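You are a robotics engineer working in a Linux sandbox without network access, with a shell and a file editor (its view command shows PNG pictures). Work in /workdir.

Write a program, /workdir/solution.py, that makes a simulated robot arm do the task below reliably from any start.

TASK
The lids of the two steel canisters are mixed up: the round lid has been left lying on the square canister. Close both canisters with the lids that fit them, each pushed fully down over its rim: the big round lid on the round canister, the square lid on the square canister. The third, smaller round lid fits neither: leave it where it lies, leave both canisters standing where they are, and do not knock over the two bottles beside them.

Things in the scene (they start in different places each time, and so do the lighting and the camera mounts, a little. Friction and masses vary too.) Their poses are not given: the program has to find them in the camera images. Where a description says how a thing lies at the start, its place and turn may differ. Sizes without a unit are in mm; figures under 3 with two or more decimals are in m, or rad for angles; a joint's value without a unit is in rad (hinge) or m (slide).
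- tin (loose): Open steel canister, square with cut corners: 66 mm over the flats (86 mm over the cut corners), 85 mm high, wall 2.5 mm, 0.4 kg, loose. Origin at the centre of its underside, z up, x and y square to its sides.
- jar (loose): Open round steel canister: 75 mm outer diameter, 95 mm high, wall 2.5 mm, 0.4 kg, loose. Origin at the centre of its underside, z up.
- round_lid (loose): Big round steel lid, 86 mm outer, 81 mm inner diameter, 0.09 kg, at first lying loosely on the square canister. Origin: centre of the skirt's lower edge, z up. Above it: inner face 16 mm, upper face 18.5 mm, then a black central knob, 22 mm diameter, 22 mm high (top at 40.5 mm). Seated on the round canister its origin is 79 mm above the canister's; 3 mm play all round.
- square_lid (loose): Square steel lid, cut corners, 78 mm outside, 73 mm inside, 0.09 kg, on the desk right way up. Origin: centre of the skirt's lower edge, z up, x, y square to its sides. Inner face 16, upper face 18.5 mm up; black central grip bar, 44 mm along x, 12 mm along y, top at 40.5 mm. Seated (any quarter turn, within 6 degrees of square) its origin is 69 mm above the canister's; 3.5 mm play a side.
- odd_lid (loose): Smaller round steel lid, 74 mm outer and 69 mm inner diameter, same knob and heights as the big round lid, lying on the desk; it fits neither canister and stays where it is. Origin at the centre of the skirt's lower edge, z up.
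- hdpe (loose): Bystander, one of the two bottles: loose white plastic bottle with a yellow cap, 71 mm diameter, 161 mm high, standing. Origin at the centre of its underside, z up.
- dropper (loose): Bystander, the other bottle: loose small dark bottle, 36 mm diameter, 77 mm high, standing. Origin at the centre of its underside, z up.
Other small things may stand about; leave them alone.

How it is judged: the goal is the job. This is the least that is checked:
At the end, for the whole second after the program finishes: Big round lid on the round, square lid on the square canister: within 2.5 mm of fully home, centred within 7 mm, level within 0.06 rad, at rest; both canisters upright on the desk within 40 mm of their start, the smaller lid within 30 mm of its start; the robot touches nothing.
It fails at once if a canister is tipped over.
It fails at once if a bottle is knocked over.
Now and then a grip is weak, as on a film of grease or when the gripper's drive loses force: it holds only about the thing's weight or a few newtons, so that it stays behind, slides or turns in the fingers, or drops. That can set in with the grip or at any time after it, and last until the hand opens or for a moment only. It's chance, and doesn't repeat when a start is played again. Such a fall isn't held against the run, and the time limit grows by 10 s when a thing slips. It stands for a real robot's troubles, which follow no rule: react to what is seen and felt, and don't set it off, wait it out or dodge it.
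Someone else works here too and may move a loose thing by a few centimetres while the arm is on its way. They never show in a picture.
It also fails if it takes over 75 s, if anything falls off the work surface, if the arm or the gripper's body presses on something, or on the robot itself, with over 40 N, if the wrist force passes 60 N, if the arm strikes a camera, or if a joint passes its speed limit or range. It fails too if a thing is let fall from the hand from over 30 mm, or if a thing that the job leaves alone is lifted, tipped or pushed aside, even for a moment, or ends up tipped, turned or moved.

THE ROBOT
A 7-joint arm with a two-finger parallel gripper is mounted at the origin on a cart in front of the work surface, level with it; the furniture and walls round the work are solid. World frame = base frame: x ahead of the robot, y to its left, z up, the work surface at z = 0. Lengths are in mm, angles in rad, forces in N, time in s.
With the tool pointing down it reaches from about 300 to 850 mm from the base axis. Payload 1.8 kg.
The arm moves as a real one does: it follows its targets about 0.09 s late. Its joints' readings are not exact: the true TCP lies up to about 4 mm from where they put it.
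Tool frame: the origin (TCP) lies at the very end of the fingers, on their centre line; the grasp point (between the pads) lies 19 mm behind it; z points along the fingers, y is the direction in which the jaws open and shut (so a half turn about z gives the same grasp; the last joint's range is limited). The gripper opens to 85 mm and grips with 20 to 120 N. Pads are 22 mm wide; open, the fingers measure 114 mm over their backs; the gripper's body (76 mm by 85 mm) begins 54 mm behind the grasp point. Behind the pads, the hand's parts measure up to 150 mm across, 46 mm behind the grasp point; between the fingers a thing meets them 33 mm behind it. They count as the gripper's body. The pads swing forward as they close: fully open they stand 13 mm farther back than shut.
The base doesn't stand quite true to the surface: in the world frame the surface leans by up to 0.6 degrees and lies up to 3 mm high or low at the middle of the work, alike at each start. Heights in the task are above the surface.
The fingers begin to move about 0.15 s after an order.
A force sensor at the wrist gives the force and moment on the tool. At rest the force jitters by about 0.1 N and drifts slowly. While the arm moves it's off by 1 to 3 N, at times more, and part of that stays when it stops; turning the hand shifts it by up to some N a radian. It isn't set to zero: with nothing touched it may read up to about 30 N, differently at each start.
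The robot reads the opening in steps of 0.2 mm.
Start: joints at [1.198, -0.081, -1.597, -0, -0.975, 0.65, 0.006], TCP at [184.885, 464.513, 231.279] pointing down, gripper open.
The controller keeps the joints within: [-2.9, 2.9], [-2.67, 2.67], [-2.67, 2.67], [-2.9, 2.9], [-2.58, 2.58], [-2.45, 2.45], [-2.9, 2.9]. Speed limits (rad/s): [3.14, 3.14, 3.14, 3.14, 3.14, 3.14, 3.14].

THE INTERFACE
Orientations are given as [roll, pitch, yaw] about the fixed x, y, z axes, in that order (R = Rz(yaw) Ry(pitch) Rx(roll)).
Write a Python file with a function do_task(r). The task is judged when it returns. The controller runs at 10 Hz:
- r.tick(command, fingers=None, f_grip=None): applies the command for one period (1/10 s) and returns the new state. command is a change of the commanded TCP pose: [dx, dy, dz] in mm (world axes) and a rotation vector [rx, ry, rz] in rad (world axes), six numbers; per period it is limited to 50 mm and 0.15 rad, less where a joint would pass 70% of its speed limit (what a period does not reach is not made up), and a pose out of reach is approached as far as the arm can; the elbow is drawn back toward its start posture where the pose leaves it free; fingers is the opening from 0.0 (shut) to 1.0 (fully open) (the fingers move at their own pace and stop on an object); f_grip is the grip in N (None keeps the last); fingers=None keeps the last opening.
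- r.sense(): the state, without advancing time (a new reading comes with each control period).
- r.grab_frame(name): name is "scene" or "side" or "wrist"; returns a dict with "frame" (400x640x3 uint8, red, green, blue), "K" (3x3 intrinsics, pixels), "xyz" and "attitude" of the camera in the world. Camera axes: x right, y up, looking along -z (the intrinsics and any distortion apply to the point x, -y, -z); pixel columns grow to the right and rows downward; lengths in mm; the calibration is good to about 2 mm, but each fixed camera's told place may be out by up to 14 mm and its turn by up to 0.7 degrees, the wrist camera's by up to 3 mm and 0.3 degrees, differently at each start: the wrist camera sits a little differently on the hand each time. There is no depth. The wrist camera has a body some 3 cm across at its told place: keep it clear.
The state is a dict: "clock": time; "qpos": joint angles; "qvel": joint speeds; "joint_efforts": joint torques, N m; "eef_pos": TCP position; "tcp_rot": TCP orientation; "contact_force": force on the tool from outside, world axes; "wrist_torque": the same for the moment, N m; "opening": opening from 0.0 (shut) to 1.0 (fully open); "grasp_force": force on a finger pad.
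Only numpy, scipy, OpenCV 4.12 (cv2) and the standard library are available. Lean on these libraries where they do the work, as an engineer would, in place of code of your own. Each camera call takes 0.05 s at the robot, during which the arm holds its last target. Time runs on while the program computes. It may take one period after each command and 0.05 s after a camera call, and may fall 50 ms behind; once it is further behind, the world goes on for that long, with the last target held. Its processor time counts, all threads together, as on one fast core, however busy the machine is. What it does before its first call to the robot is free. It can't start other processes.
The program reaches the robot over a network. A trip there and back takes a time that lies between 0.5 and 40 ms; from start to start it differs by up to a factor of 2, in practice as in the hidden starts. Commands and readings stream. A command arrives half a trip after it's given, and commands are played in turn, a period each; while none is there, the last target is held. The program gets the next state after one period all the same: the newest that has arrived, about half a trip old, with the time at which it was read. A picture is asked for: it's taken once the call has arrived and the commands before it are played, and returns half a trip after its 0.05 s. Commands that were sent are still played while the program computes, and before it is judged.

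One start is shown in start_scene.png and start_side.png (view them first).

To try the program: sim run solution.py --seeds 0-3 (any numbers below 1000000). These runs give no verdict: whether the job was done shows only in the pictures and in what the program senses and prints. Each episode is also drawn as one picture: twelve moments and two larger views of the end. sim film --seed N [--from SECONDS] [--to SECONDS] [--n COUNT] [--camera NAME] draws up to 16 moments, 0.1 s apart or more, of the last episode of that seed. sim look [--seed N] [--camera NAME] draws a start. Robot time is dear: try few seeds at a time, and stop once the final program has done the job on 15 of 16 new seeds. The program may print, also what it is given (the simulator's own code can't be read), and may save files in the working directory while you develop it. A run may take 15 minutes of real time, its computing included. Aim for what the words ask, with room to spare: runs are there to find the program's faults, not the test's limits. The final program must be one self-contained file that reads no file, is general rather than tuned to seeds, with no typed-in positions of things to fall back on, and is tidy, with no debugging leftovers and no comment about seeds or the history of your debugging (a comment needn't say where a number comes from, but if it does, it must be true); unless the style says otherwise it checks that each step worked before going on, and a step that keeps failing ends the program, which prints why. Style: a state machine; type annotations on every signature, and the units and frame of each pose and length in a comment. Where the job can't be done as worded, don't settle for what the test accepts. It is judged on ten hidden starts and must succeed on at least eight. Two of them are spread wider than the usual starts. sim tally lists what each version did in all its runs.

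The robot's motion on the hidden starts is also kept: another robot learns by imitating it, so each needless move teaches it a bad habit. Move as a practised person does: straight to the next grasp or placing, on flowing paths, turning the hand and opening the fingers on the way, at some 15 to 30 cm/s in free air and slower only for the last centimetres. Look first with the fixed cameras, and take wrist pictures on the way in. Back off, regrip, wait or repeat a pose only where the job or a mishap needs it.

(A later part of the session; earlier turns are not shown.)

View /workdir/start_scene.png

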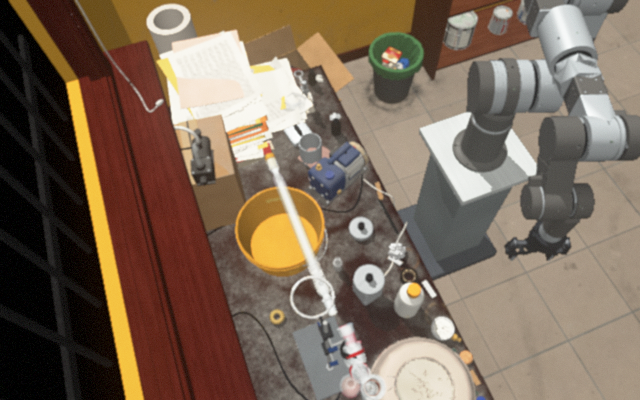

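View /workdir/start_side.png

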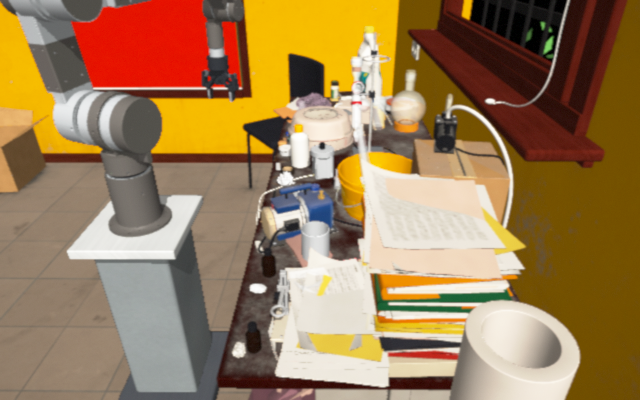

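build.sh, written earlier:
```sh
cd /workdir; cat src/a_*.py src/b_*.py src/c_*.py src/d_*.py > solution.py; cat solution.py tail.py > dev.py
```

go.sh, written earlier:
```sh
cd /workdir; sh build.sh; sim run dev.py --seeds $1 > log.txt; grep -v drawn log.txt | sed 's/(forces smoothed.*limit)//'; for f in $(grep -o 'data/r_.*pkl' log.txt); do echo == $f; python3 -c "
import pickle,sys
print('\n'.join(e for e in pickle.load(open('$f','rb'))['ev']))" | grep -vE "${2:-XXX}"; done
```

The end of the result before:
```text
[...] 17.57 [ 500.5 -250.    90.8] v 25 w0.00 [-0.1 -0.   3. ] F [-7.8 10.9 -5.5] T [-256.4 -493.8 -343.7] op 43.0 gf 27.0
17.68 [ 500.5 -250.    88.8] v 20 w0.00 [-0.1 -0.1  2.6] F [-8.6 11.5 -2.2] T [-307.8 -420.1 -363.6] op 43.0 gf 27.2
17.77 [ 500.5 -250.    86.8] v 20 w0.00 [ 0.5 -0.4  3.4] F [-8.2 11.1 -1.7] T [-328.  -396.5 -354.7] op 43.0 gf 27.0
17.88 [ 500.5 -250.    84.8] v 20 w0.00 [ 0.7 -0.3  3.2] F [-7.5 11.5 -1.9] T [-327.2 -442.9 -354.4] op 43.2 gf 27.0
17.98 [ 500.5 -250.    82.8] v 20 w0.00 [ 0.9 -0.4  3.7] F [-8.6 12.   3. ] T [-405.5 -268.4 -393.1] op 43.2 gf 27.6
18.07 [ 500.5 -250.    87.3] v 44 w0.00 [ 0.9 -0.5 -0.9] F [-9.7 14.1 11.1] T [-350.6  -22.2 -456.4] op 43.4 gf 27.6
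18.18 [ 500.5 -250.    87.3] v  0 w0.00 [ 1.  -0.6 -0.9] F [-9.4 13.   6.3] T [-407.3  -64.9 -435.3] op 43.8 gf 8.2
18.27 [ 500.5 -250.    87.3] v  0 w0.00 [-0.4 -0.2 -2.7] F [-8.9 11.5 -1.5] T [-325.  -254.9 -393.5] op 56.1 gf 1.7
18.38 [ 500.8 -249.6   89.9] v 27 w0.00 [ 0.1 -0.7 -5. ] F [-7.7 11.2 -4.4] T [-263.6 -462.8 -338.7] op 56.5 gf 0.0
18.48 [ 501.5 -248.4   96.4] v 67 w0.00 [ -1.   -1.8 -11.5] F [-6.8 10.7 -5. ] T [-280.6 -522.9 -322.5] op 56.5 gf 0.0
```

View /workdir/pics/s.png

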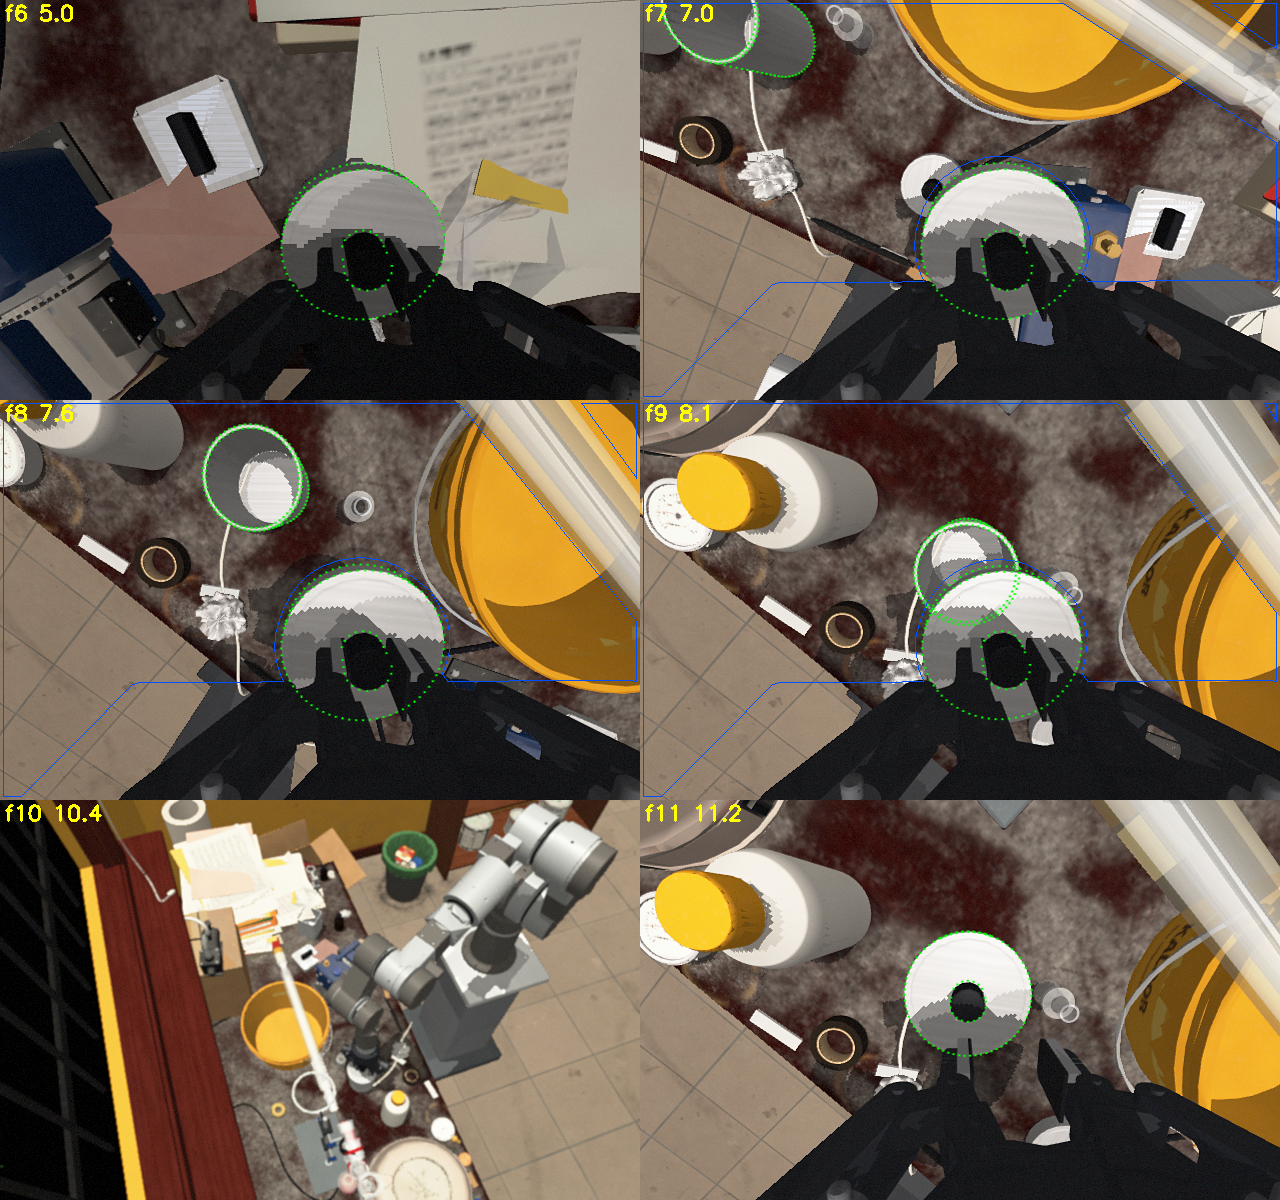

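```bash
cd /workdir && export OPENBLAS_NUM_THREADS=1; cat > t25.py <<'E'
import pickle,glob,numpy as np
np.set_printoptions(precision=1,suppress=True,linewidth=200)
n=0;pre=[]
for f in sorted(glob.glob('data/r_22[89]*.pkl')+glob.glob('data/r_23*.pkl')):
    L=pickle.load(open(f,'rb')); T=np.array([t[2]['clock'] for t in L['ticks']]); F=np.array([t[2]['contact_force'][2] for t in L['ticks']]); Z=np.array([t[2]['eef_pos'][2] for t in L['ticks']])
    a=None
    for e in L['ev']:
        if 'CARRY -> SEAT' in e: a=np.abs(T-float(e.split()[0])).argmin()
        if 'SEAT -> RELEASE' in e:
            b=np.abs(T-float(e.split()[0])).argmin(); ld=F[a:b+1]-np.median(F[a-8:a+1]); n+=1
            m=np.minimum(ld[1:],ld[:-1]); k=np.flatnonzero(m>1.6)
            if len(k) and k[0]+1<len(ld)-1: print(f[5:],'early by %.1f mm'%(Z[a+k[0]+1]-Z[b]),ld[-9:],'gf %.0f'%L['ticks'][b][2]['grasp_force'])
            else: pre.append(m[:-2].max())
print(n,np.percentile(pre,[50,90,100]))
E
python3 t25.py; cat > t26.py <<'E'
from common import *
import solution as m
S=pickle.load(open('data/starts.pk','rb')); ims=[]
for d in S:
    v=m.View(d['scene']); m.survey(v,m.View(d['side']))
    red,_,blue=cv2.split(v.log_rgb); im=-np.maximum(red,blue); row=[]
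    for k in range(3):
        p,s=m.find_blob(v,im,m.WORK_AREA,38.5,36.0,0.3)
        row.append(cv2.resize(cv2.getRectSubPix(d['scene']['frame'],(36,36),tuple(map(float,v.project(np.r_[p,38])))),(60,60),interpolation=cv2.INTER_CUBIC))
        v.hide(m.cylinder_points(p,22,20,60),0)
    r=np.hstack(row+[np.full((60,8,3),255,np.uint8)]); cv2.putText(r,str(d['seed']),(1,10),0,.4,(0,255,0),1); ims.append(r)
ims+=[ims[0]*0]*(-len(ims)%10)
save('pics/s.png',np.vstack([np.hstack(ims[i:i+10]) for i in range(0,len(ims),10)]))
E
python3 t26.py
```

View /workdir/pics/s.png

```text
r_229690702.pkl early by 6.7 mm [ 0.2 -0.4 -0.  -0.3  2.3  3.   2.5  2.3  4.6] gf 17
r_229690870.pkl early by 3.6 mm [-0.4 -0.7 -0.4 -0.3 -0.5  2.8  3.3  3.1  7.9] gf 28
r_232769058.pkl early by 5.0 mm [0.4 0.5 0.4 1.1 2.7 2.7 3.1 2.7 8.9] gf 13
r_232769058.pkl early by 0.0 mm [-0.4 -0.7 -0.5 -0.2 -0.3 -0.2  2.3  3.8 11.6] gf 48
55 [0.3 0.6 0.9]
```

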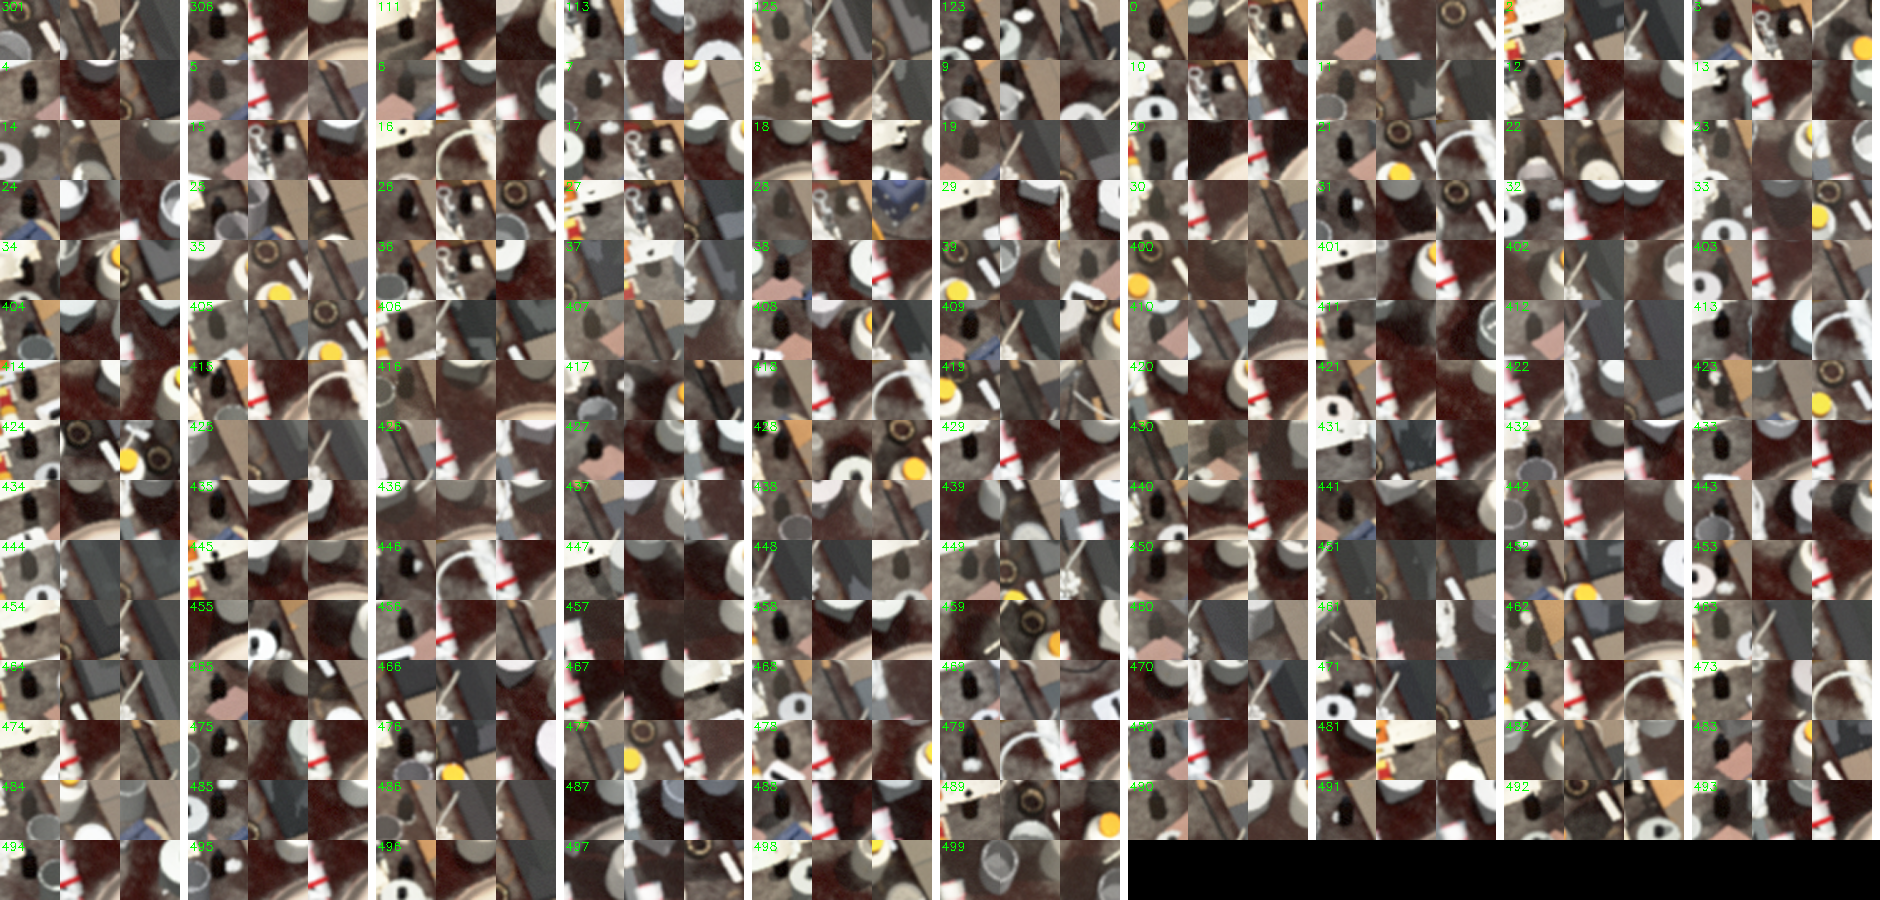

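```bash
cd /workdir && export OPENBLAS_NUM_THREADS=1; cat > t27.py <<'E'
from common import *
import solution as m,itertools
S=pickle.load(open('data/starts.pk','rb')); V=[]
for d in S:
    v=m.View(d['scene']); m.survey(v,m.View(d['side'])); V.append(v)
def picks(v,k,w,sur,lo,n=3):
    red,_,blue=cv2.split(v.log_rgb); im=-np.maximum(red,blue)
    im=np.maximum(im,-lo)-k*np.abs(red-blue)
    plan,clear=v.plan_view(im,m.WORK_AREA,38.5); size=2*int(.42*w/2.5)+1
    sc=cv2.blur(plan,(size,size))-sur*cv2.blur(plan,(2*size+1,)*2); sc[cv2.erode(clear,np.ones((size,size),np.uint8))==0]=-np.inf
    return m.WORK_AREA[0]+2.5*m.peaks(sc,m.WORK_AREA,10,15)[:n]
for k,w,sur,lo in itertools.product((0,.5,1),(28,36),(.3,.7,.9),(4.8,6)):
    P=np.array([picks(v,k,w,sur,lo) for v in V]); ok=(P[...,1]<-165)&~((P[...,1]<-380)&(P[...,0]<460))
    print(k,w,sur,lo,ok[:,0].sum(),ok[:,:2].any(1).sum(),ok.any(1).sum())
E
python3 t27.py
```

```text
0 28 0.3 4.8 108 115 117
0 28 0.3 6 110 116 118
0 28 0.7 4.8 110 123 123
0 28 0.7 6 105 119 124
0 28 0.9 4.8 109 125 125
0 28 0.9 6 97 109 116
0 36 0.3 4.8 103 105 109
0 36 0.3 6 107 108 113
0 36 0.7 4.8 110 115 120
0 36 0.7 6 107 119 121
0 36 0.9 4.8 112 124 126
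0 36 0.9 6 104 117 121
0.5 28 0.3 4.8 108 114 117
0.5 28 0.3 6 109 116 120
0.5 28 0.7 4.8 111 121 124
0.5 28 0.7 6 102 118 122
0.5 28 0.9 4.8 109 120 123
0.5 28 0.9 6 97 111 119
0.5 36 0.3 4.8 108 111 115
0.5 36 0.3 6 109 110 116
0.5 36 0.7 4.8 108 113 120
0.5 36 0.7 6 110 117 121
0.5 36 0.9 4.8 109 116 122
0.5 36 0.9 6 108 118 121
1 28 0.3 4.8 104 108 112
1 28 0.3 6 104 109 113
1 28 0.7 4.8 105 111 114
1 28 0.7 6 96 110 114
1 28 0.9 4.8 95 106 106
1 28 0.9 6 84 97 105
1 36 0.3 4.8 102 107 114
1 36 0.3 6 107 113 116
1 36 0.7 4.8 100 109 115
1 36 0.7 6 107 114 119
1 36 0.9 4.8 94 111 115
1 36 0.9 6 93 106 115
```

```bash
cd /workdir && export OPENBLAS_NUM_THREADS=1; cp solution.py /tmp/v27.py; cat > e.py <<'E'
from ed import *
rep(B,"def find_blob(","def cylinder_points(",'''def find_blobs(view: View, image: Array, area: Array, z: float, width: float,
               surround: float) -> tuple[Array, Array]:
    """Places (mm, world) and scores, best first, of high spots of this width at height z in an image."""
    plan, clear = view.plan_view(image, area, z)
    size = 2 * int(0.42 * width / CELL) + 1
    score = cv2.blur(plan, (size, size)) - surround * cv2.blur(plan, (2 * size + 1, 2 * size + 1))
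    score[cv2.erode(clear, np.ones((size, size), np.uint8)) == 0] = -np.inf
    cells = peaks(score, area, 10.0, 15.0)
    return area[0] + CELL * cells, score[tuple(cells.T)]


def find_white_bottle(view: View, area: Array) -> Array | None:
    """Where the bottle with the yellow cap stands (x, y; mm, world), if the picture shows it."""
    red, green, blue = cv2.split(view.log_rgb)
    yellow = ((green - blue > 0.6) & (red - green < 0.6) & (red > 4.4)).astype(np.float32)
    places, scores = find_blobs(view, yellow, area, WHITE_BOTTLE[1] - 6, 36.0, 1.0)
    return places[0] if len(scores) and scores[0] > 0.45 else None


def find_dark_spots(view: View) -> Array:
    """The two likeliest places of the dark bottle (x, y; mm, world); stains can look much like it."""
    red, _, blue = cv2.split(view.log_rgb)
    darkness = -np.minimum(np.maximum(red, blue), 4.8)
    return find_blobs(view, darkness, WORK_AREA, DARK_BOTTLE[1] / 2, 36.0, 0.9)[0][:2]


''')
sub(B,[("find_dark_bottle(scene)","find_dark_spots(scene)")])
sub(D,[("fits, self.white_bottle, self.dark_bottle =","fits, self.white_bottle, self.dark_spots ="),
("        blocks.append(block(*self.dark_bottle, 0, DARK_BOTTLE[1], DARK_BOTTLE[0] + 4))","        blocks += [block(*spot, 0, DARK_BOTTLE[1], DARK_BOTTLE[0] + 4) for spot in self.dark_spots]"),
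("self.dark_bottle = self.dark_bottle + self.scene_shift","self.dark_spots = self.dark_spots + self.scene_shift"),
("BUMP_FORCE = 14.0 ","SLIDE_FORCE = 1.6       # a steady load at which such a lid slides up in a weak grip (N)\nBUMP_FORCE = 14.0 "),
("""            if arm.state["contact_force"][2] - unloaded > PRESS_FORCE:
                break
""","""            loads = [arm.forces[index][2] - unloaded for index in (-2, -1)]     # N, upward
            if loads[-1] > PRESS_FORCE or (min(loads) > SLIDE_FORCE and skirt < 3 - LID_DEPTH):
                break
""")])
E
python3 e.py; sh build.sh; grep -n "dark_bottle\|find_blob(" solution.py; awk 'length>110{print FNR": "length}' solution.py; python3 t5.py 1 | grep -v '^   ' | awk -F'|' '{print $1 $4 $5}' | cut -c1-125; cp data/res.pk data/res0.pk; sed -i 's/np.r_\[dk,40\]/np.r_[dk[0],40]/' t22.py; python3 t22.py >/dev/null; python3 t23.py | grep changed; sh go.sh 306,124 'held|track.*True|plan|search'; sim tally | tail -1
```

```text
 0  y 0.7 l-0.4 w44  r 11 c  9 T2.9 z226 n3 d 20  y-2.1 l-0.4 w44  r  0 c 12 T3.3 z160 n3 d 61 12.7 145ms
 1  y 0.4 l 0.0 w12  r  0 c 14 T2.7 z188 n3 d  5  y 0.4 l 0.0 w12  r  0 c 20 T1.6 z159 n3 d 31 9.3 182ms
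 2  y-0.2 l 0.0 w12  r 10 c 12 T1.9 z152 n3 d  6  y-1.5 l 0.0 w12  r 10 c 10 T3.0 z252 n3 d 33 11.6 155ms
 3  y-1.3 l 0.0 w44  r  0 c 18 T1.6 z151 n3 d  7  y 3.2 l 0.0 w44  r  0 c  2 T5.3 z257 n3 d 90 12.5 137ms
 4  y 0.5 l 0.0 w12  r  0 c 11 T2.0 z156 n2 d  7  y-0.3 l 0.0 w12  r  0 c 16 T2.8 z207 n3 d 57 11.8 162ms
 5  y-2.8 l 0.4 w12s r 40 c  5 T2.5 z154 n3 d 36  y-0.1 l 0.4 w12  r 12 c  6 T3.6 z236 n3 d  8 11.3 155ms
 6  y 0.8 l 0.0 w12  r  0 c 12 T2.3 z190 n1 d  9  y-0.6 l 0.0 w12  r  0 c 25 T2.8 z205 n3 d 44 12.4 160ms
 7  y 0.4 l-0.3 w44  r 38 c  9 T1.8 z151 n3 d 19  y 1.1 l-0.3 w44  r  0 c -0 T4.4 z299 n2 d 59 11.5 145ms
 8  y 0.6 l-0.5 w12s r 43 c 12 T2.4 z149 n3 d 27  y 0.9 l-0.5 w12  r  0 c  4 T3.3 z235 n4 d 76 10.6 158ms
 9  y-1.8 l 0.0 w12  r  7 c 12 T1.9 z154 n3 d 10  y-0.1 l 0.0 w12  r  0 c 15 T3.2 z237 n2 d 59 10.5 103ms
10  y 0.4 l-0.3 w44  r 13 c 15 T2.8 z175 n3 d 16  y-1.9 l-0.3 w44  r  0 c 10 T3.1 z198 n2 d 67 12.3 111ms
11  y-0.5 l 0.0 w44  r  0 c 21 T2.1 z188 n3 d  2  y 0.0 l 0.0 w44  r  0 c 18 T1.7 z153 n3 d 31 8.8 126ms
12  y-0.4 l 0.0 w12  r  0 c 12 T2.0 z157 n3 d 13  y-0.2 l 0.0 w12  r  0 c 21 T2.6 z213 n3 d 49 11.1 147ms
13  y 0.9 l 0.0 w12  r  0 c 12 T2.1 z166 n2 d  7  y 0.1 l 0.0 w12  r  0 c 25 T2.5 z219 n2 d 64 11.0 143ms
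14  y 0.5 l 0.0 w12  r  0 c 11 T1.9 z157 n1 d 12  y-0.4 l 0.0 w12  r  0 c 19 T2.5 z201 n3 d 44 10.7 163ms
15  y-0.3 l-0.5 w12s r 40 c 12 T2.1 z154 n3 d 28  y 0.3 l-0.5 w12  r  0 c 14 T3.1 z211 n3 d 67 10.4 152ms
16  y 0.0 l 0.0 w12  r  8 c 13 T2.8 z185 n3 d  6  y 1.4 l 0.0 w12  r  0 c 18 T2.0 z154 n3 d 36 10.0 151ms
17  y 1.5 l 0.0 w12  r  0 c 11 T1.7 z151 n2 d 12  y-0.7 l 0.0 w12  r  0 c 16 T3.0 z210 n3 d 51 11.1 165ms
18  y 0.9 l 0.0 w12  r  0 c 13 T3.4 z194 n2 d 10  y 2.0 l 0.0 w12  r  0 c 11 T1.8 z164 n2 d 37 12.0 168ms
19  y 0.3 l-0.4 w12  r 12 c 12 T3.1 z174 n3 d 25  y-0.9 l-0.4 w12  r  0 c 16 T1.9 z151 n2 d 53 12.2 101ms
20  y 0.2 l 0.0 w12  r  0 c 12 T2.0 z163 n3 d  7  y-1.5 l 0.0 w12  r  0 c 18 T2.5 z217 n3 d 34 10.9 100ms
21  y 0.3 l 0.0 w12  r  6 c 12 T2.6 z198 n3 d  4  y 0.2 l 0.0 w12  r  0 c 23 T1.7 z160 n3 d 33 9.3 154ms
22  y-0.3 l 0.0 w12  r  0 c 11 T1.8 z156 n3 d 10  y 1.1 l 0.0 w12  r  0 c 19 T2.9 z198 n3 d 38 9.7 155ms
23  y-0.4 l 0.0 w12  r  0 c 14 T3.3 z190 n3 d 10  y-2.1 l 0.0 w12  r  0 c 13 T2.3 z171 n3 d 31 12.3 159ms
24  y 0.0 l 0.0 w12  r  0 c 13 T2.4 z175 n3 d 17  y-0.6 l 0.0 w12  r  0 c 20 T2.5 z208 n3 d 49 11.8 163ms
25  y-0.6 l 0.0 w12  r  0 c 12 T2.4 z177 n3 d 16  y 0.6 l 0.0 w12  r  0 c 25 T2.0 z158 n3 d 42 9.7 166ms
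26  y 0.4 l-0.2 w12  r  7 c 13 T2.3 z185 n3 d 12  y-0.0 l-0.2 w12  r  0 c  9 T2.9 z227 n2 d 69 12.3 180ms
27  y-2.6 l 0.5 w12  r  6 c 11 T2.4 z152 n3 d 35  y-1.6 l 0.5 w12  r  0 c 17 T3.2 z222 n2 d  1 10.9 98ms
28  y 0.9 l 0.0 w12  r  3 c 13 T2.8 z191 n3 d 20  y 1.1 l 0.0 w12  r  0 c 19 T1.6 z158 n3 d 37 9.4 122ms
29  y 0.1 l 0.0 w44  r  0 c 22 T1.5 z152 n3 d  9  y 1.0 l 0.0 w44  r  0 c 21 T3.2 z211 n3 d 30 10.4 186ms
30  y-0.0 l-0.5 w12s r 37 c 13 T2.8 z181 n3 d 32  y-2.1 l-0.5 w12  r  0 c 12 T2.8 z159 n3 d 67 11.9 147ms
31  y 0.2 l 0.0 w12  r  3 c 13 T2.5 z180 n3 d 12  y 0.6 l 0.0 w12  r  0 c 19 T1.6 z159 n3 d 32 8.9 152ms
32  y 1.3 l 0.0 w12  r  0 c 12 T2.3 z167 n1 d  8  y 0.2 l 0.0 w12  r  0 c 19 T2.5 z204 n2 d 67 11.8 146ms
33  y 0.6 l 0.0 w12  r  0 c 12 T1.9 z164 n2 d  9  y-0.4 l 0.0 w12  r  0 c 23 T2.5 z213 n3 d 44 10.8 177ms
34  y 1.0 l 0.0 w12  r  2 c 12 T2.2 z159 n1 d  8  y-0.7 l 0.0 w12  r  0 c 19 T2.6 z199 n3 d 35 11.5 120ms
35  y-0.6 l 0.0 w12  r  0 c 13 T2.7 z193 n3 d 13  y 0.5 l 0.0 w12  r  0 c 21 T1.9 z153 n3 d 36 9.8 102ms
36  y-0.0 l 0.0 w12  r  0 c 13 T2.7 z181 n3 d 16  y 0.8 l 0.0 w12  r  0 c 17 T2.4 z228 n3 d 34 10.9 156ms
37  y-0.2 l 0.0 w12  r  0 c 11 T2.0 z158 n2 d 11  y-0.2 l 0.0 w12  r  0 c 18 T2.5 z208 n3 d 47 11.2 164ms
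38  y-0.5 l 0.0 w44  r  0 c 21 T2.6 z194 n3 d  7  y-0.1 l 0.0 w44  r  0 c 25 T2.1 z166 n3 d 37 10.2 150ms
39  y-0.8 l-0.5 w12  r 31 c 12 T3.2 z192 n3 d 28  y-2.6 l-0.5 w12  r  0 c -3 T3.0 z159 n3 d 64 12.9 154ms
11.007895996511607
seed 306: ran (20.12 s, 0.23 s of it while the program computed)
  peaks : {'wrist_N': 12.85, 'joint_speed': 0.52}; upsets: ['square_lid was moved 31 mm at 3.0 s']
  printed:
    Both canisters are closed.
    /workdir/data/r_235008006.pkl
seed 124: ran (20.87 s, 0.59 s of it while the program computed)
  peaks : {'wrist_N': 10.79, 'joint_speed': 0.51}
  printed:
    Both canisters are closed.
    /workdir/data/r_235009351.pkl
2 run
== data/r_235008006.pkl
4.61 REACH -> GRASP tcp [ 545.  -294.4  119.3] err [ 2.4 -0.8  8.5] open 45.3
5.01 GRASP -> CARRY tcp [ 543.6 -293.8  109.3] err [ 1.  -0.2  1. ] open 20.0
8.65 CARRY -> SEAT tcp [571.1 287.5 132.7] err [3.2 1.4 8.6] open 20.0
9.65 SEAT -> RELEASE tcp [568.5 286.4 100.8] err [0.6 0.3 3.9] open 20.0
9.95   tin turn [ 542.6 -293.6    0. ] rpy[ 0.   0.  41.9]
9.95 RELEASE -> REACH tcp [566.8 285.5  97.7] err [-1.1 -0.6 -3.8] open 33.6
10.73   f11 home round lid True [569.1 284.2  75.5] rpy[-0.6  0.8 45.3] rel [ 0.9 -0.2  2. ] q0.94 seen0.89
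13.47 REACH -> GRASP tcp [ 589.6 -184.3   35.7] err [-3.6 -1.5  5.5] open 35.9
13.87 GRASP -> CARRY tcp [ 595.7 -182.8   27.3] err [ 0.6 -0.6  0.5] open 10.8
15.63   f17 track square canister False [ 543.8 -295.3   -0.5] rpy[-0.   0.1 45.1] q0.73 seen0.24 sd [0.8 2.2 3.4] tcp [ 533. -237.  167.]
16.42 CARRY -> SEAT tcp [ 550.8 -296.6  138.3] err [ 2.9 -0.4 11.6] open 10.8
17.62 SEAT -> RELEASE tcp [ 549.9 -297.4   97.7] err [ 2.  -1.2  4.8] open 10.8
17.92 RELEASE -> WITHDRAW tcp [ 547.4 -297.1   94.8] err [-0.5 -0.9 -3.6] open 24.4
18.72   f18 home square lid True [ 548.  -297.9   65.5] rpy[  0.2  -1.1 -44.7] rel [ 4.2 -2.6 -2.9] q0.91 seen0.25
18.72 WITHDRAW -> DONE tcp [ 523.9 -271.5  162.9] err [ 3.3 -2.5  0.1] open 24.8
== data/r_235009351.pkl
4.88 REACH -> GRASP tcp [ 498.5 -247.9  116.1] err [ 0.8 -0.1  6.9] open 45.3
5.28 GRASP -> CARRY tcp [ 498.5 -248.1  107.7] err [ 0.9 -0.3  0.8] open 20.0
8.75 CARRY -> SEAT tcp [562.2 308.7 133.6] err [1.9 0.6 8.8] open 20.0
9.85 SEAT -> RELEASE tcp [560.6 308.3  99.8] err [0.2 0.2 3.6] open 20.0
10.15   tin turn [ 497.6 -247.8    0. ] rpy[ 0.   0.  61.9]
10.15 RELEASE -> REACH tcp [559.6 307.9  96.9] err [-0.7 -0.2 -3.7] open 33.4
10.75   f12 home round lid True [561.6 307.1  74.9] rpy[-0.5  0.9 44.9] rel [1.6 0.1 1.5] q0.96 seen0.91
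13.62 REACH -> GRASP tcp [ 600.1 -207.9   29. ] err [-1.4 -2.6  5.3] open 68.0
14.03 GRASP -> CARRY tcp [ 602.6 -205.9   22.4] err [ 0.8 -0.7  0.8] open 42.6
17.45 CARRY -> SEAT tcp [ 500.3 -249.5  121.5] err [-0.5  0.6  5.8] open 42.6
18.35 SEAT -> RELEASE tcp [ 501.  -250.5   92. ] err [ 0.1 -0.4  3.5] open 42.6
18.65 RELEASE -> WITHDRAW tcp [ 500.4 -250.2   89.3] err [-0.5 -0.2 -3.4] open 55.9
19.45   f20 home square lid True [ 501.2 -249.8   64.7] rpy[ -0.5   0.1 -31.3] rel [ 1.4 -1.1 -1.5] q0.94 seen0.92
19.45 WITHDRAW -> DONE tcp [ 509.2 -238.4  163.1] err [ 0.6 -1.4 -3.1] open 56.7
The program as it stands hasn't run.
```

```bash
cd /workdir && md5sum solution.py; sim run solution.py --seeds 600-607 | sed 's/(forces smoothed.*limit)//' | grep -v drawn; sim tally | tail -1
```

```text
4aa4249db7153c5c8721b27016708536  solution.py
seed 600: ran (17.74 s, 0.27 s of it while the program computed)
  peaks : {'wrist_N': 11.83, 'joint_speed': 0.37}
  printed:
    Both canisters are closed.
seed 601: ran (17.01 s, 0.15 s of it while the program computed)
  peaks : {'wrist_N': 12.02, 'joint_speed': 0.21}
  printed:
    Both canisters are closed.
seed 602: ran (24.49 s, 0.23 s of it while the program computed)
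  peaks : {'wrist_N': 11.16, 'joint_speed': 0.51}
  printed:
    Both canisters are closed.
seed 603: ran (20.47 s, 0.25 s of it while the program computed)
  peaks : {'wrist_N': 11.28, 'joint_speed': 0.48}
  printed:
    Both canisters are closed.
seed 604: ran (19.32 s, 0.2 s of it while the program computed)
  peaks : {'wrist_N': 15.75, 'joint_speed': 0.52}; upsets: ['square_lid was moved 19 mm at 10.5 s']
  printed:
    Both canisters are closed.
seed 605: ran (22.49 s, 0.17 s of it while the program computed)
  peaks : {'wrist_N': 6.4, 'joint_speed': 0.42}
  printed:
    16.1 s: the square canister was not seen on the way in.
    Both canisters are closed.
seed 606: ran (22.94 s, 0.57 s of it while the program computed)
  peaks : {'wrist_N': 26.93, 'joint_speed': 0.43}; upsets: ['square_lid was moved 31 mm at 2.2 s']
  printed:
    13.1 s: the square lid was not reached without a bump.
    Both canisters are closed.
seed 607: ran (17.39 s, 0.23 s of it while the program computed)
  peaks : {'wrist_N': 11.52, 'joint_speed': 0.24}; upsets: ['square_lid was moved 21 mm at 1.9 s']
  printed:
    Both canisters are closed.
8 run
version 29, solution.py as it stands: 8 runs, on seeds 600-607; peak wrist force 27 N, highest fall 0 mm, largest shift of a thing to be left alone 0 mm
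```

```bash
cd /workdir && sim run solution.py --seeds 608-615 | sed 's/(forces smoothed.*limit)//' | grep -v drawn; sim tally | tail -1; sim film --seed 606 --from 11.5 --to 16 --n 12 --camera wrist
```

```text
seed 608: ran (18.42 s, 0.28 s of it while the program computed)
  peaks : {'wrist_N': 19.88, 'joint_speed': 0.24}; upsets: ['square_lid was moved 16 mm at 6.1 s']
  printed:
    Both canisters are closed.
seed 609: ran (17.54 s, 0.26 s of it while the program computed)
  peaks : {'wrist_N': 21.92, 'joint_speed': 0.27}; upsets: ['square_lid was moved 28 mm at 2.1 s']
  printed:
    Both canisters are closed.
seed 610: ran (20.66 s, 0.48 s of it while the program computed)
  peaks : {'wrist_N': 17.61, 'joint_speed': 0.29}
  printed:
    12.2 s: the square lid slipped out of the hand.
    Both canisters are closed.
seed 611: ran (18.64 s, 0.32 s of it while the program computed)
  peaks : {'wrist_N': 12.15, 'joint_speed': 0.41}
  printed:
    Both canisters are closed.
seed 612: ran (21.23 s, 0.23 s of it while the program computed)
  peaks : {'wrist_N': 14.55, 'joint_speed': 0.42}
  printed:
    Both canisters are closed.
seed 613: ran (19.53 s, 0.24 s of it while the program computed)
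  peaks : {'wrist_N': 17.93, 'joint_speed': 0.38}
  printed:
    Both canisters are closed.
seed 614: ran (19.07 s, 0.23 s of it while the program computed)
  peaks : {'wrist_N': 17.75, 'joint_speed': 0.51}
  printed:
    Both canisters are closed.
seed 615: ran (20.61 s, 0.23 s of it while the program computed)
  peaks : {'wrist_N': 14.26, 'joint_speed': 0.35}; upsets: ['square_lid was moved 25 mm at 5.8 s']
  printed:
    Both canisters are closed.
8 run
version 29, solution.py as it stands: 16 runs, on seeds 600-615; peak wrist force 27 N, highest fall 0 mm, largest shift of a thing to be left alone 2 mm
picture: /workdir/pics/part_12_606.png
```

```bash
cd /workdir && python3 - <<'E'
import cv2,glob,numpy as np
ims=[]
for s in range(600,616):
    im=cv2.imread(glob.glob('pics/film_*_%d.png'%s)[0])[675:]
    im=cv2.resize(im,(960,int(im.shape[0]*960/im.shape[1])),interpolation=cv2.INTER_AREA); cv2.putText(im,str(s),(400,25),0,.9,(0,255,0),2); ims.append(im)
for k in (0,1): cv2.imwrite('pics/end%d.png'%k,np.vstack([np.hstack(ims[8*k+i:8*k+i+2]) for i in range(0,8,2)]))
E
```

View /workdir/pics/end0.png

View /workdir/pics/end1.png

View /workdir/pics/part_12_606.png

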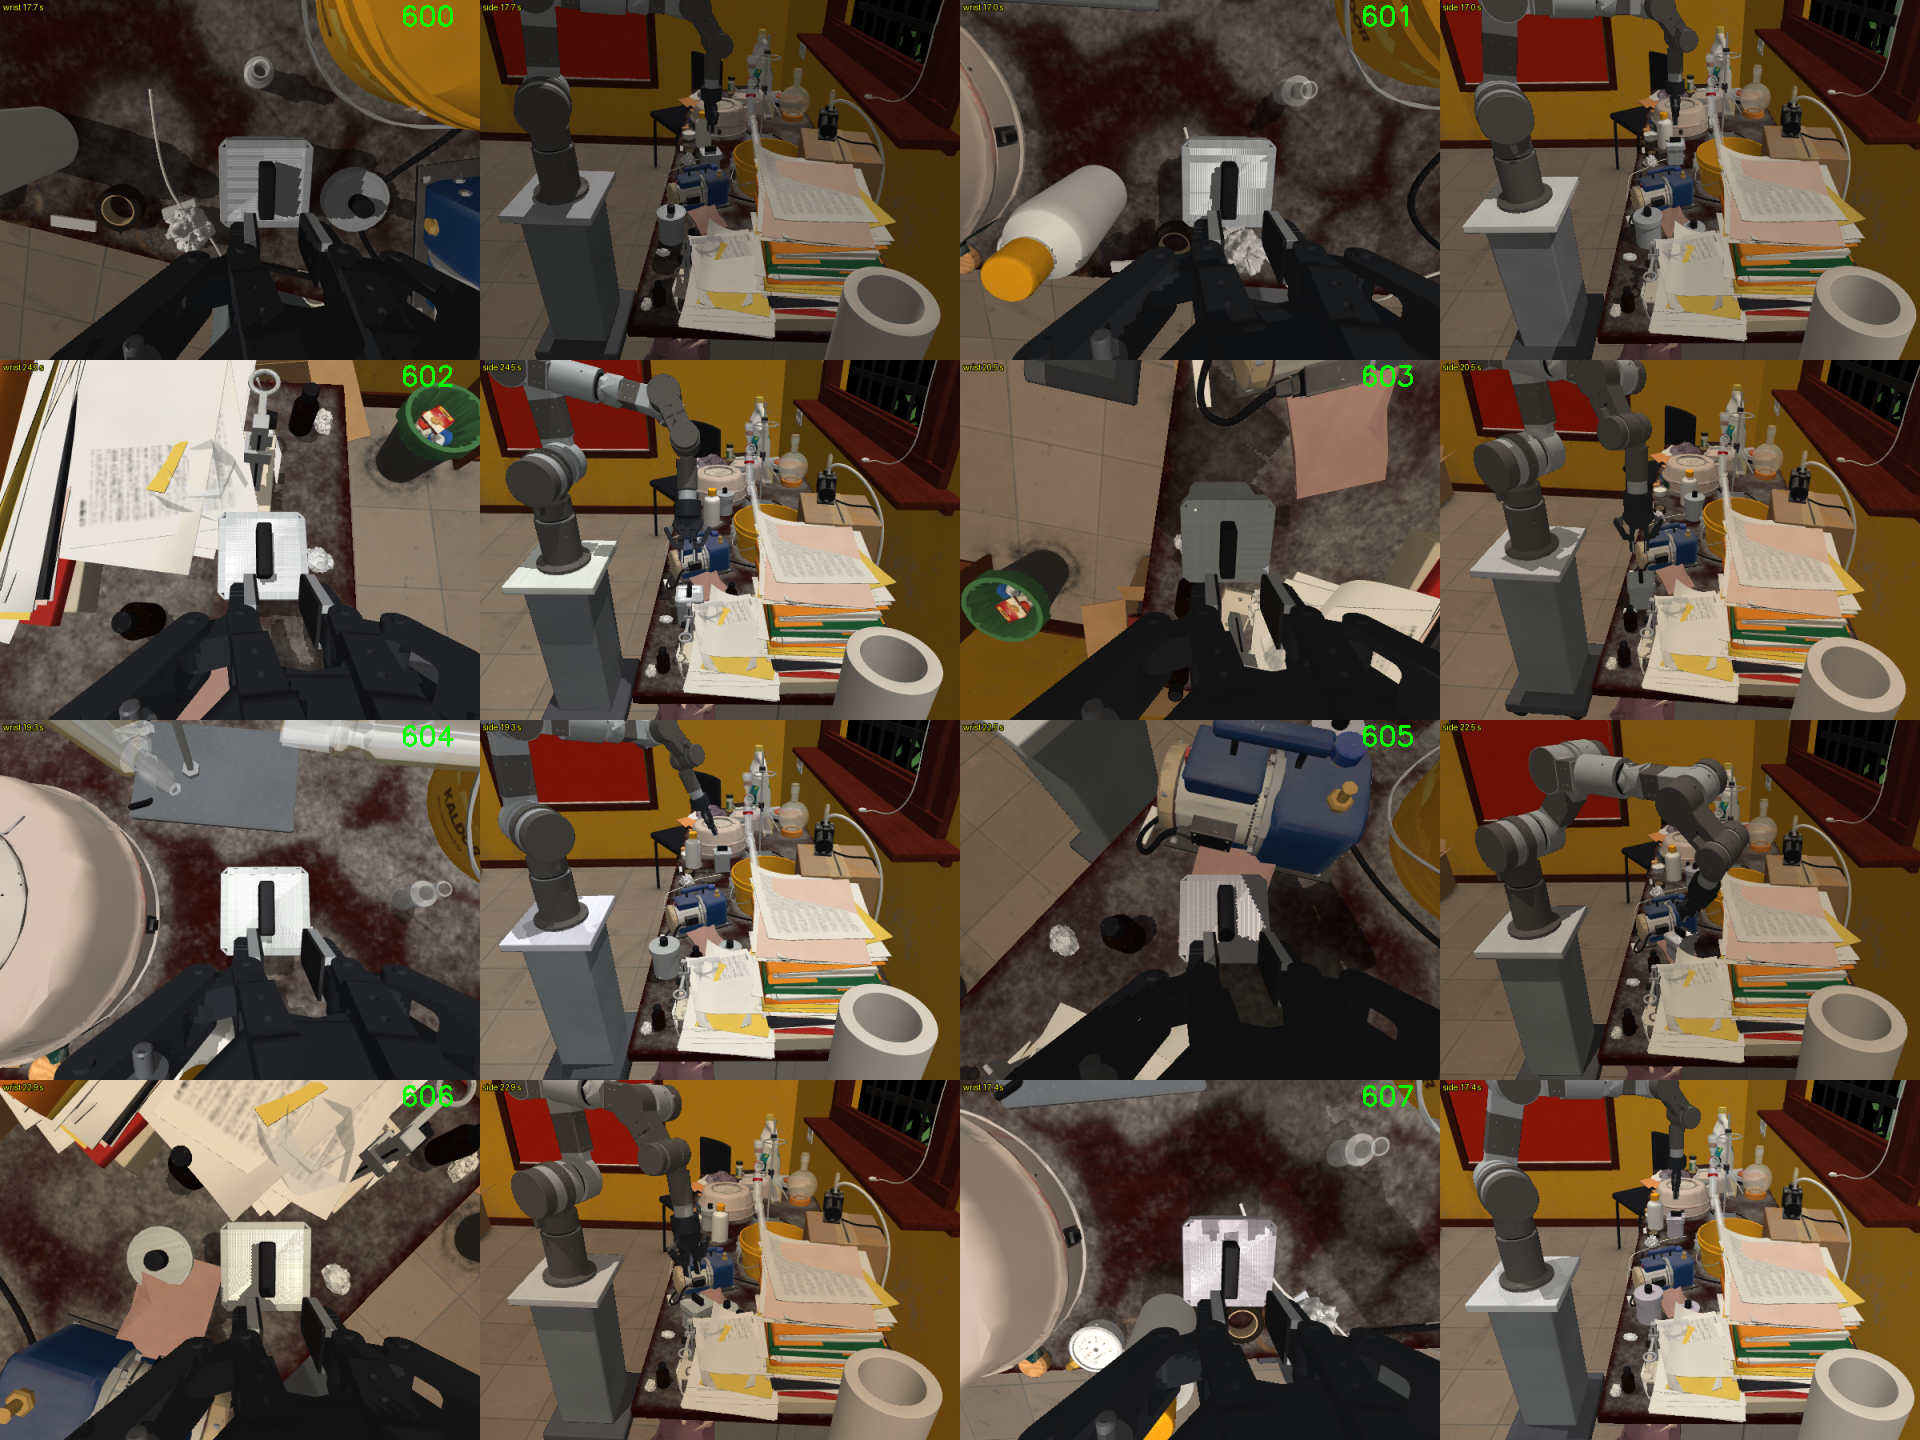

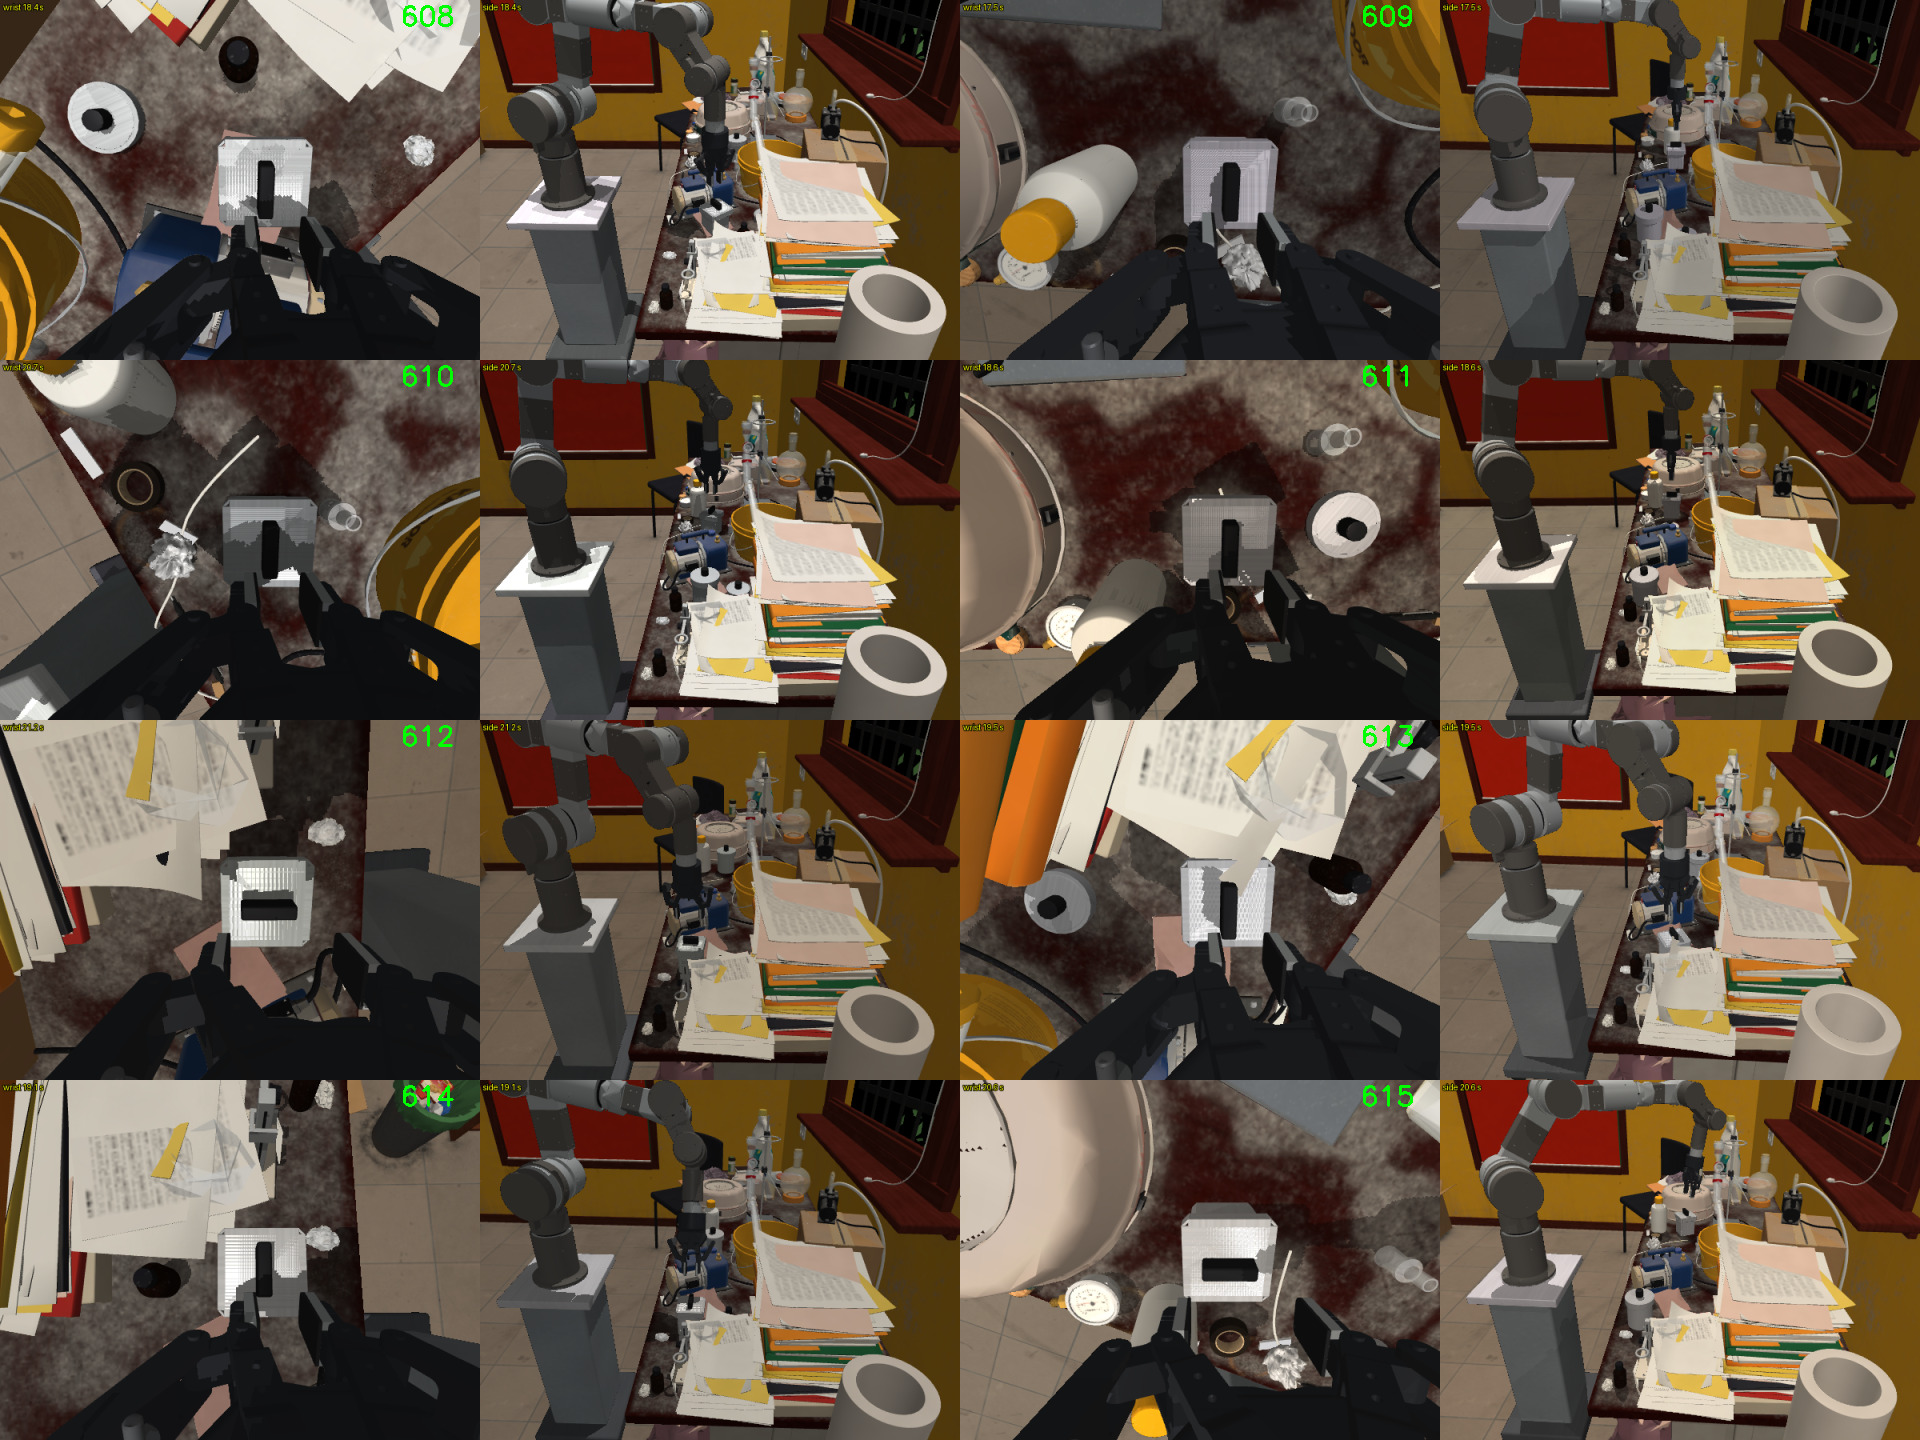

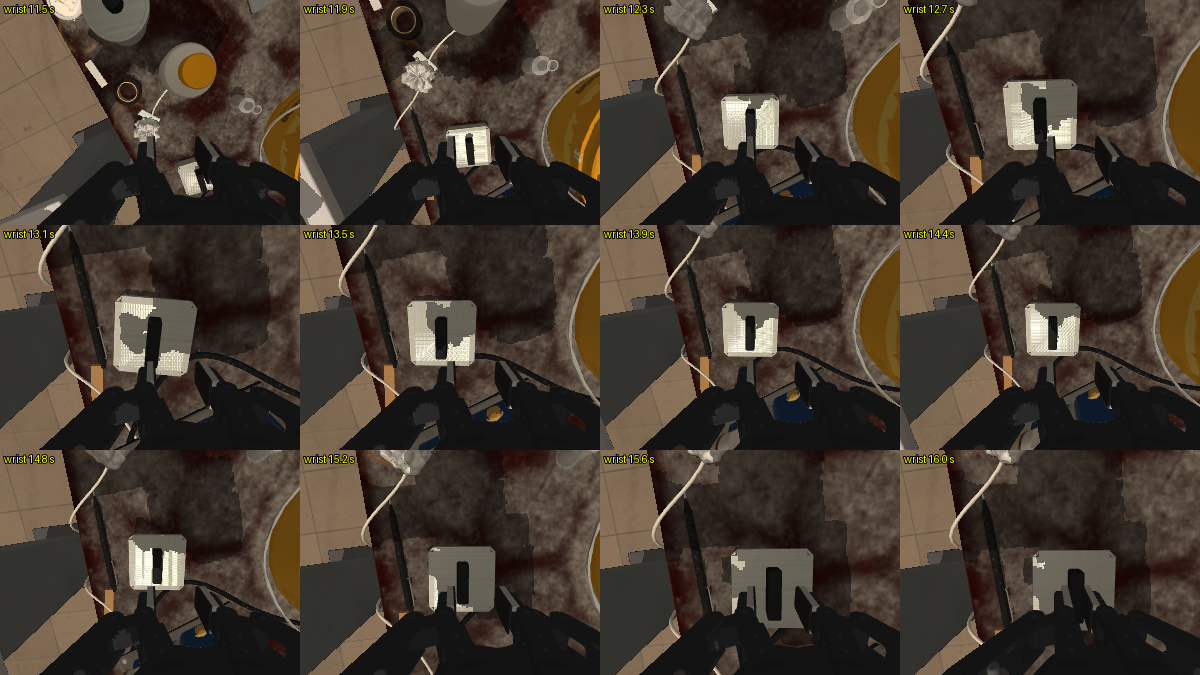

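```bash
cd /workdir && md5sum solution.py; grep -nE '^(import|from) ' solution.py; grep -nciE 'seed|debug|open\(|pickle' solution.py; sim tally | tail -3 | cut -c1-200
```

```text
4aa4249db7153c5c8721b27016708536  solution.py
12:from __future__ import annotations
14:from collections import Counter, deque
15:from dataclasses import dataclass
16:from enum import Enum, auto
17:from functools import partial
18:from itertools import accumulate, product
19:from typing import Any, Callable
21:import cv2
22:import numpy as np
23:from scipy.interpolate import BSpline
24:from scipy.ndimage import maximum_filter
25:from scipy.signal import fftconvolve
26:from scipy.spatial.transform import Rotation
0
version 27, solution.py: 8 runs, on seeds 500-507; peak wrist force 18 N, highest fall 0 mm, largest shift of a thing to be left alone 0 mm
version 28, dev.py: 2 runs, on seeds 124,306; peak wrist force 13 N, highest fall 0 mm, largest shift of a thing to be left alone 3 mm
version 29, solution.py as it stands: 16 runs, on seeds 600-615; peak wrist force 27 N, highest fall 0 mm, largest shift of a thing to be left alone 2 mm
```

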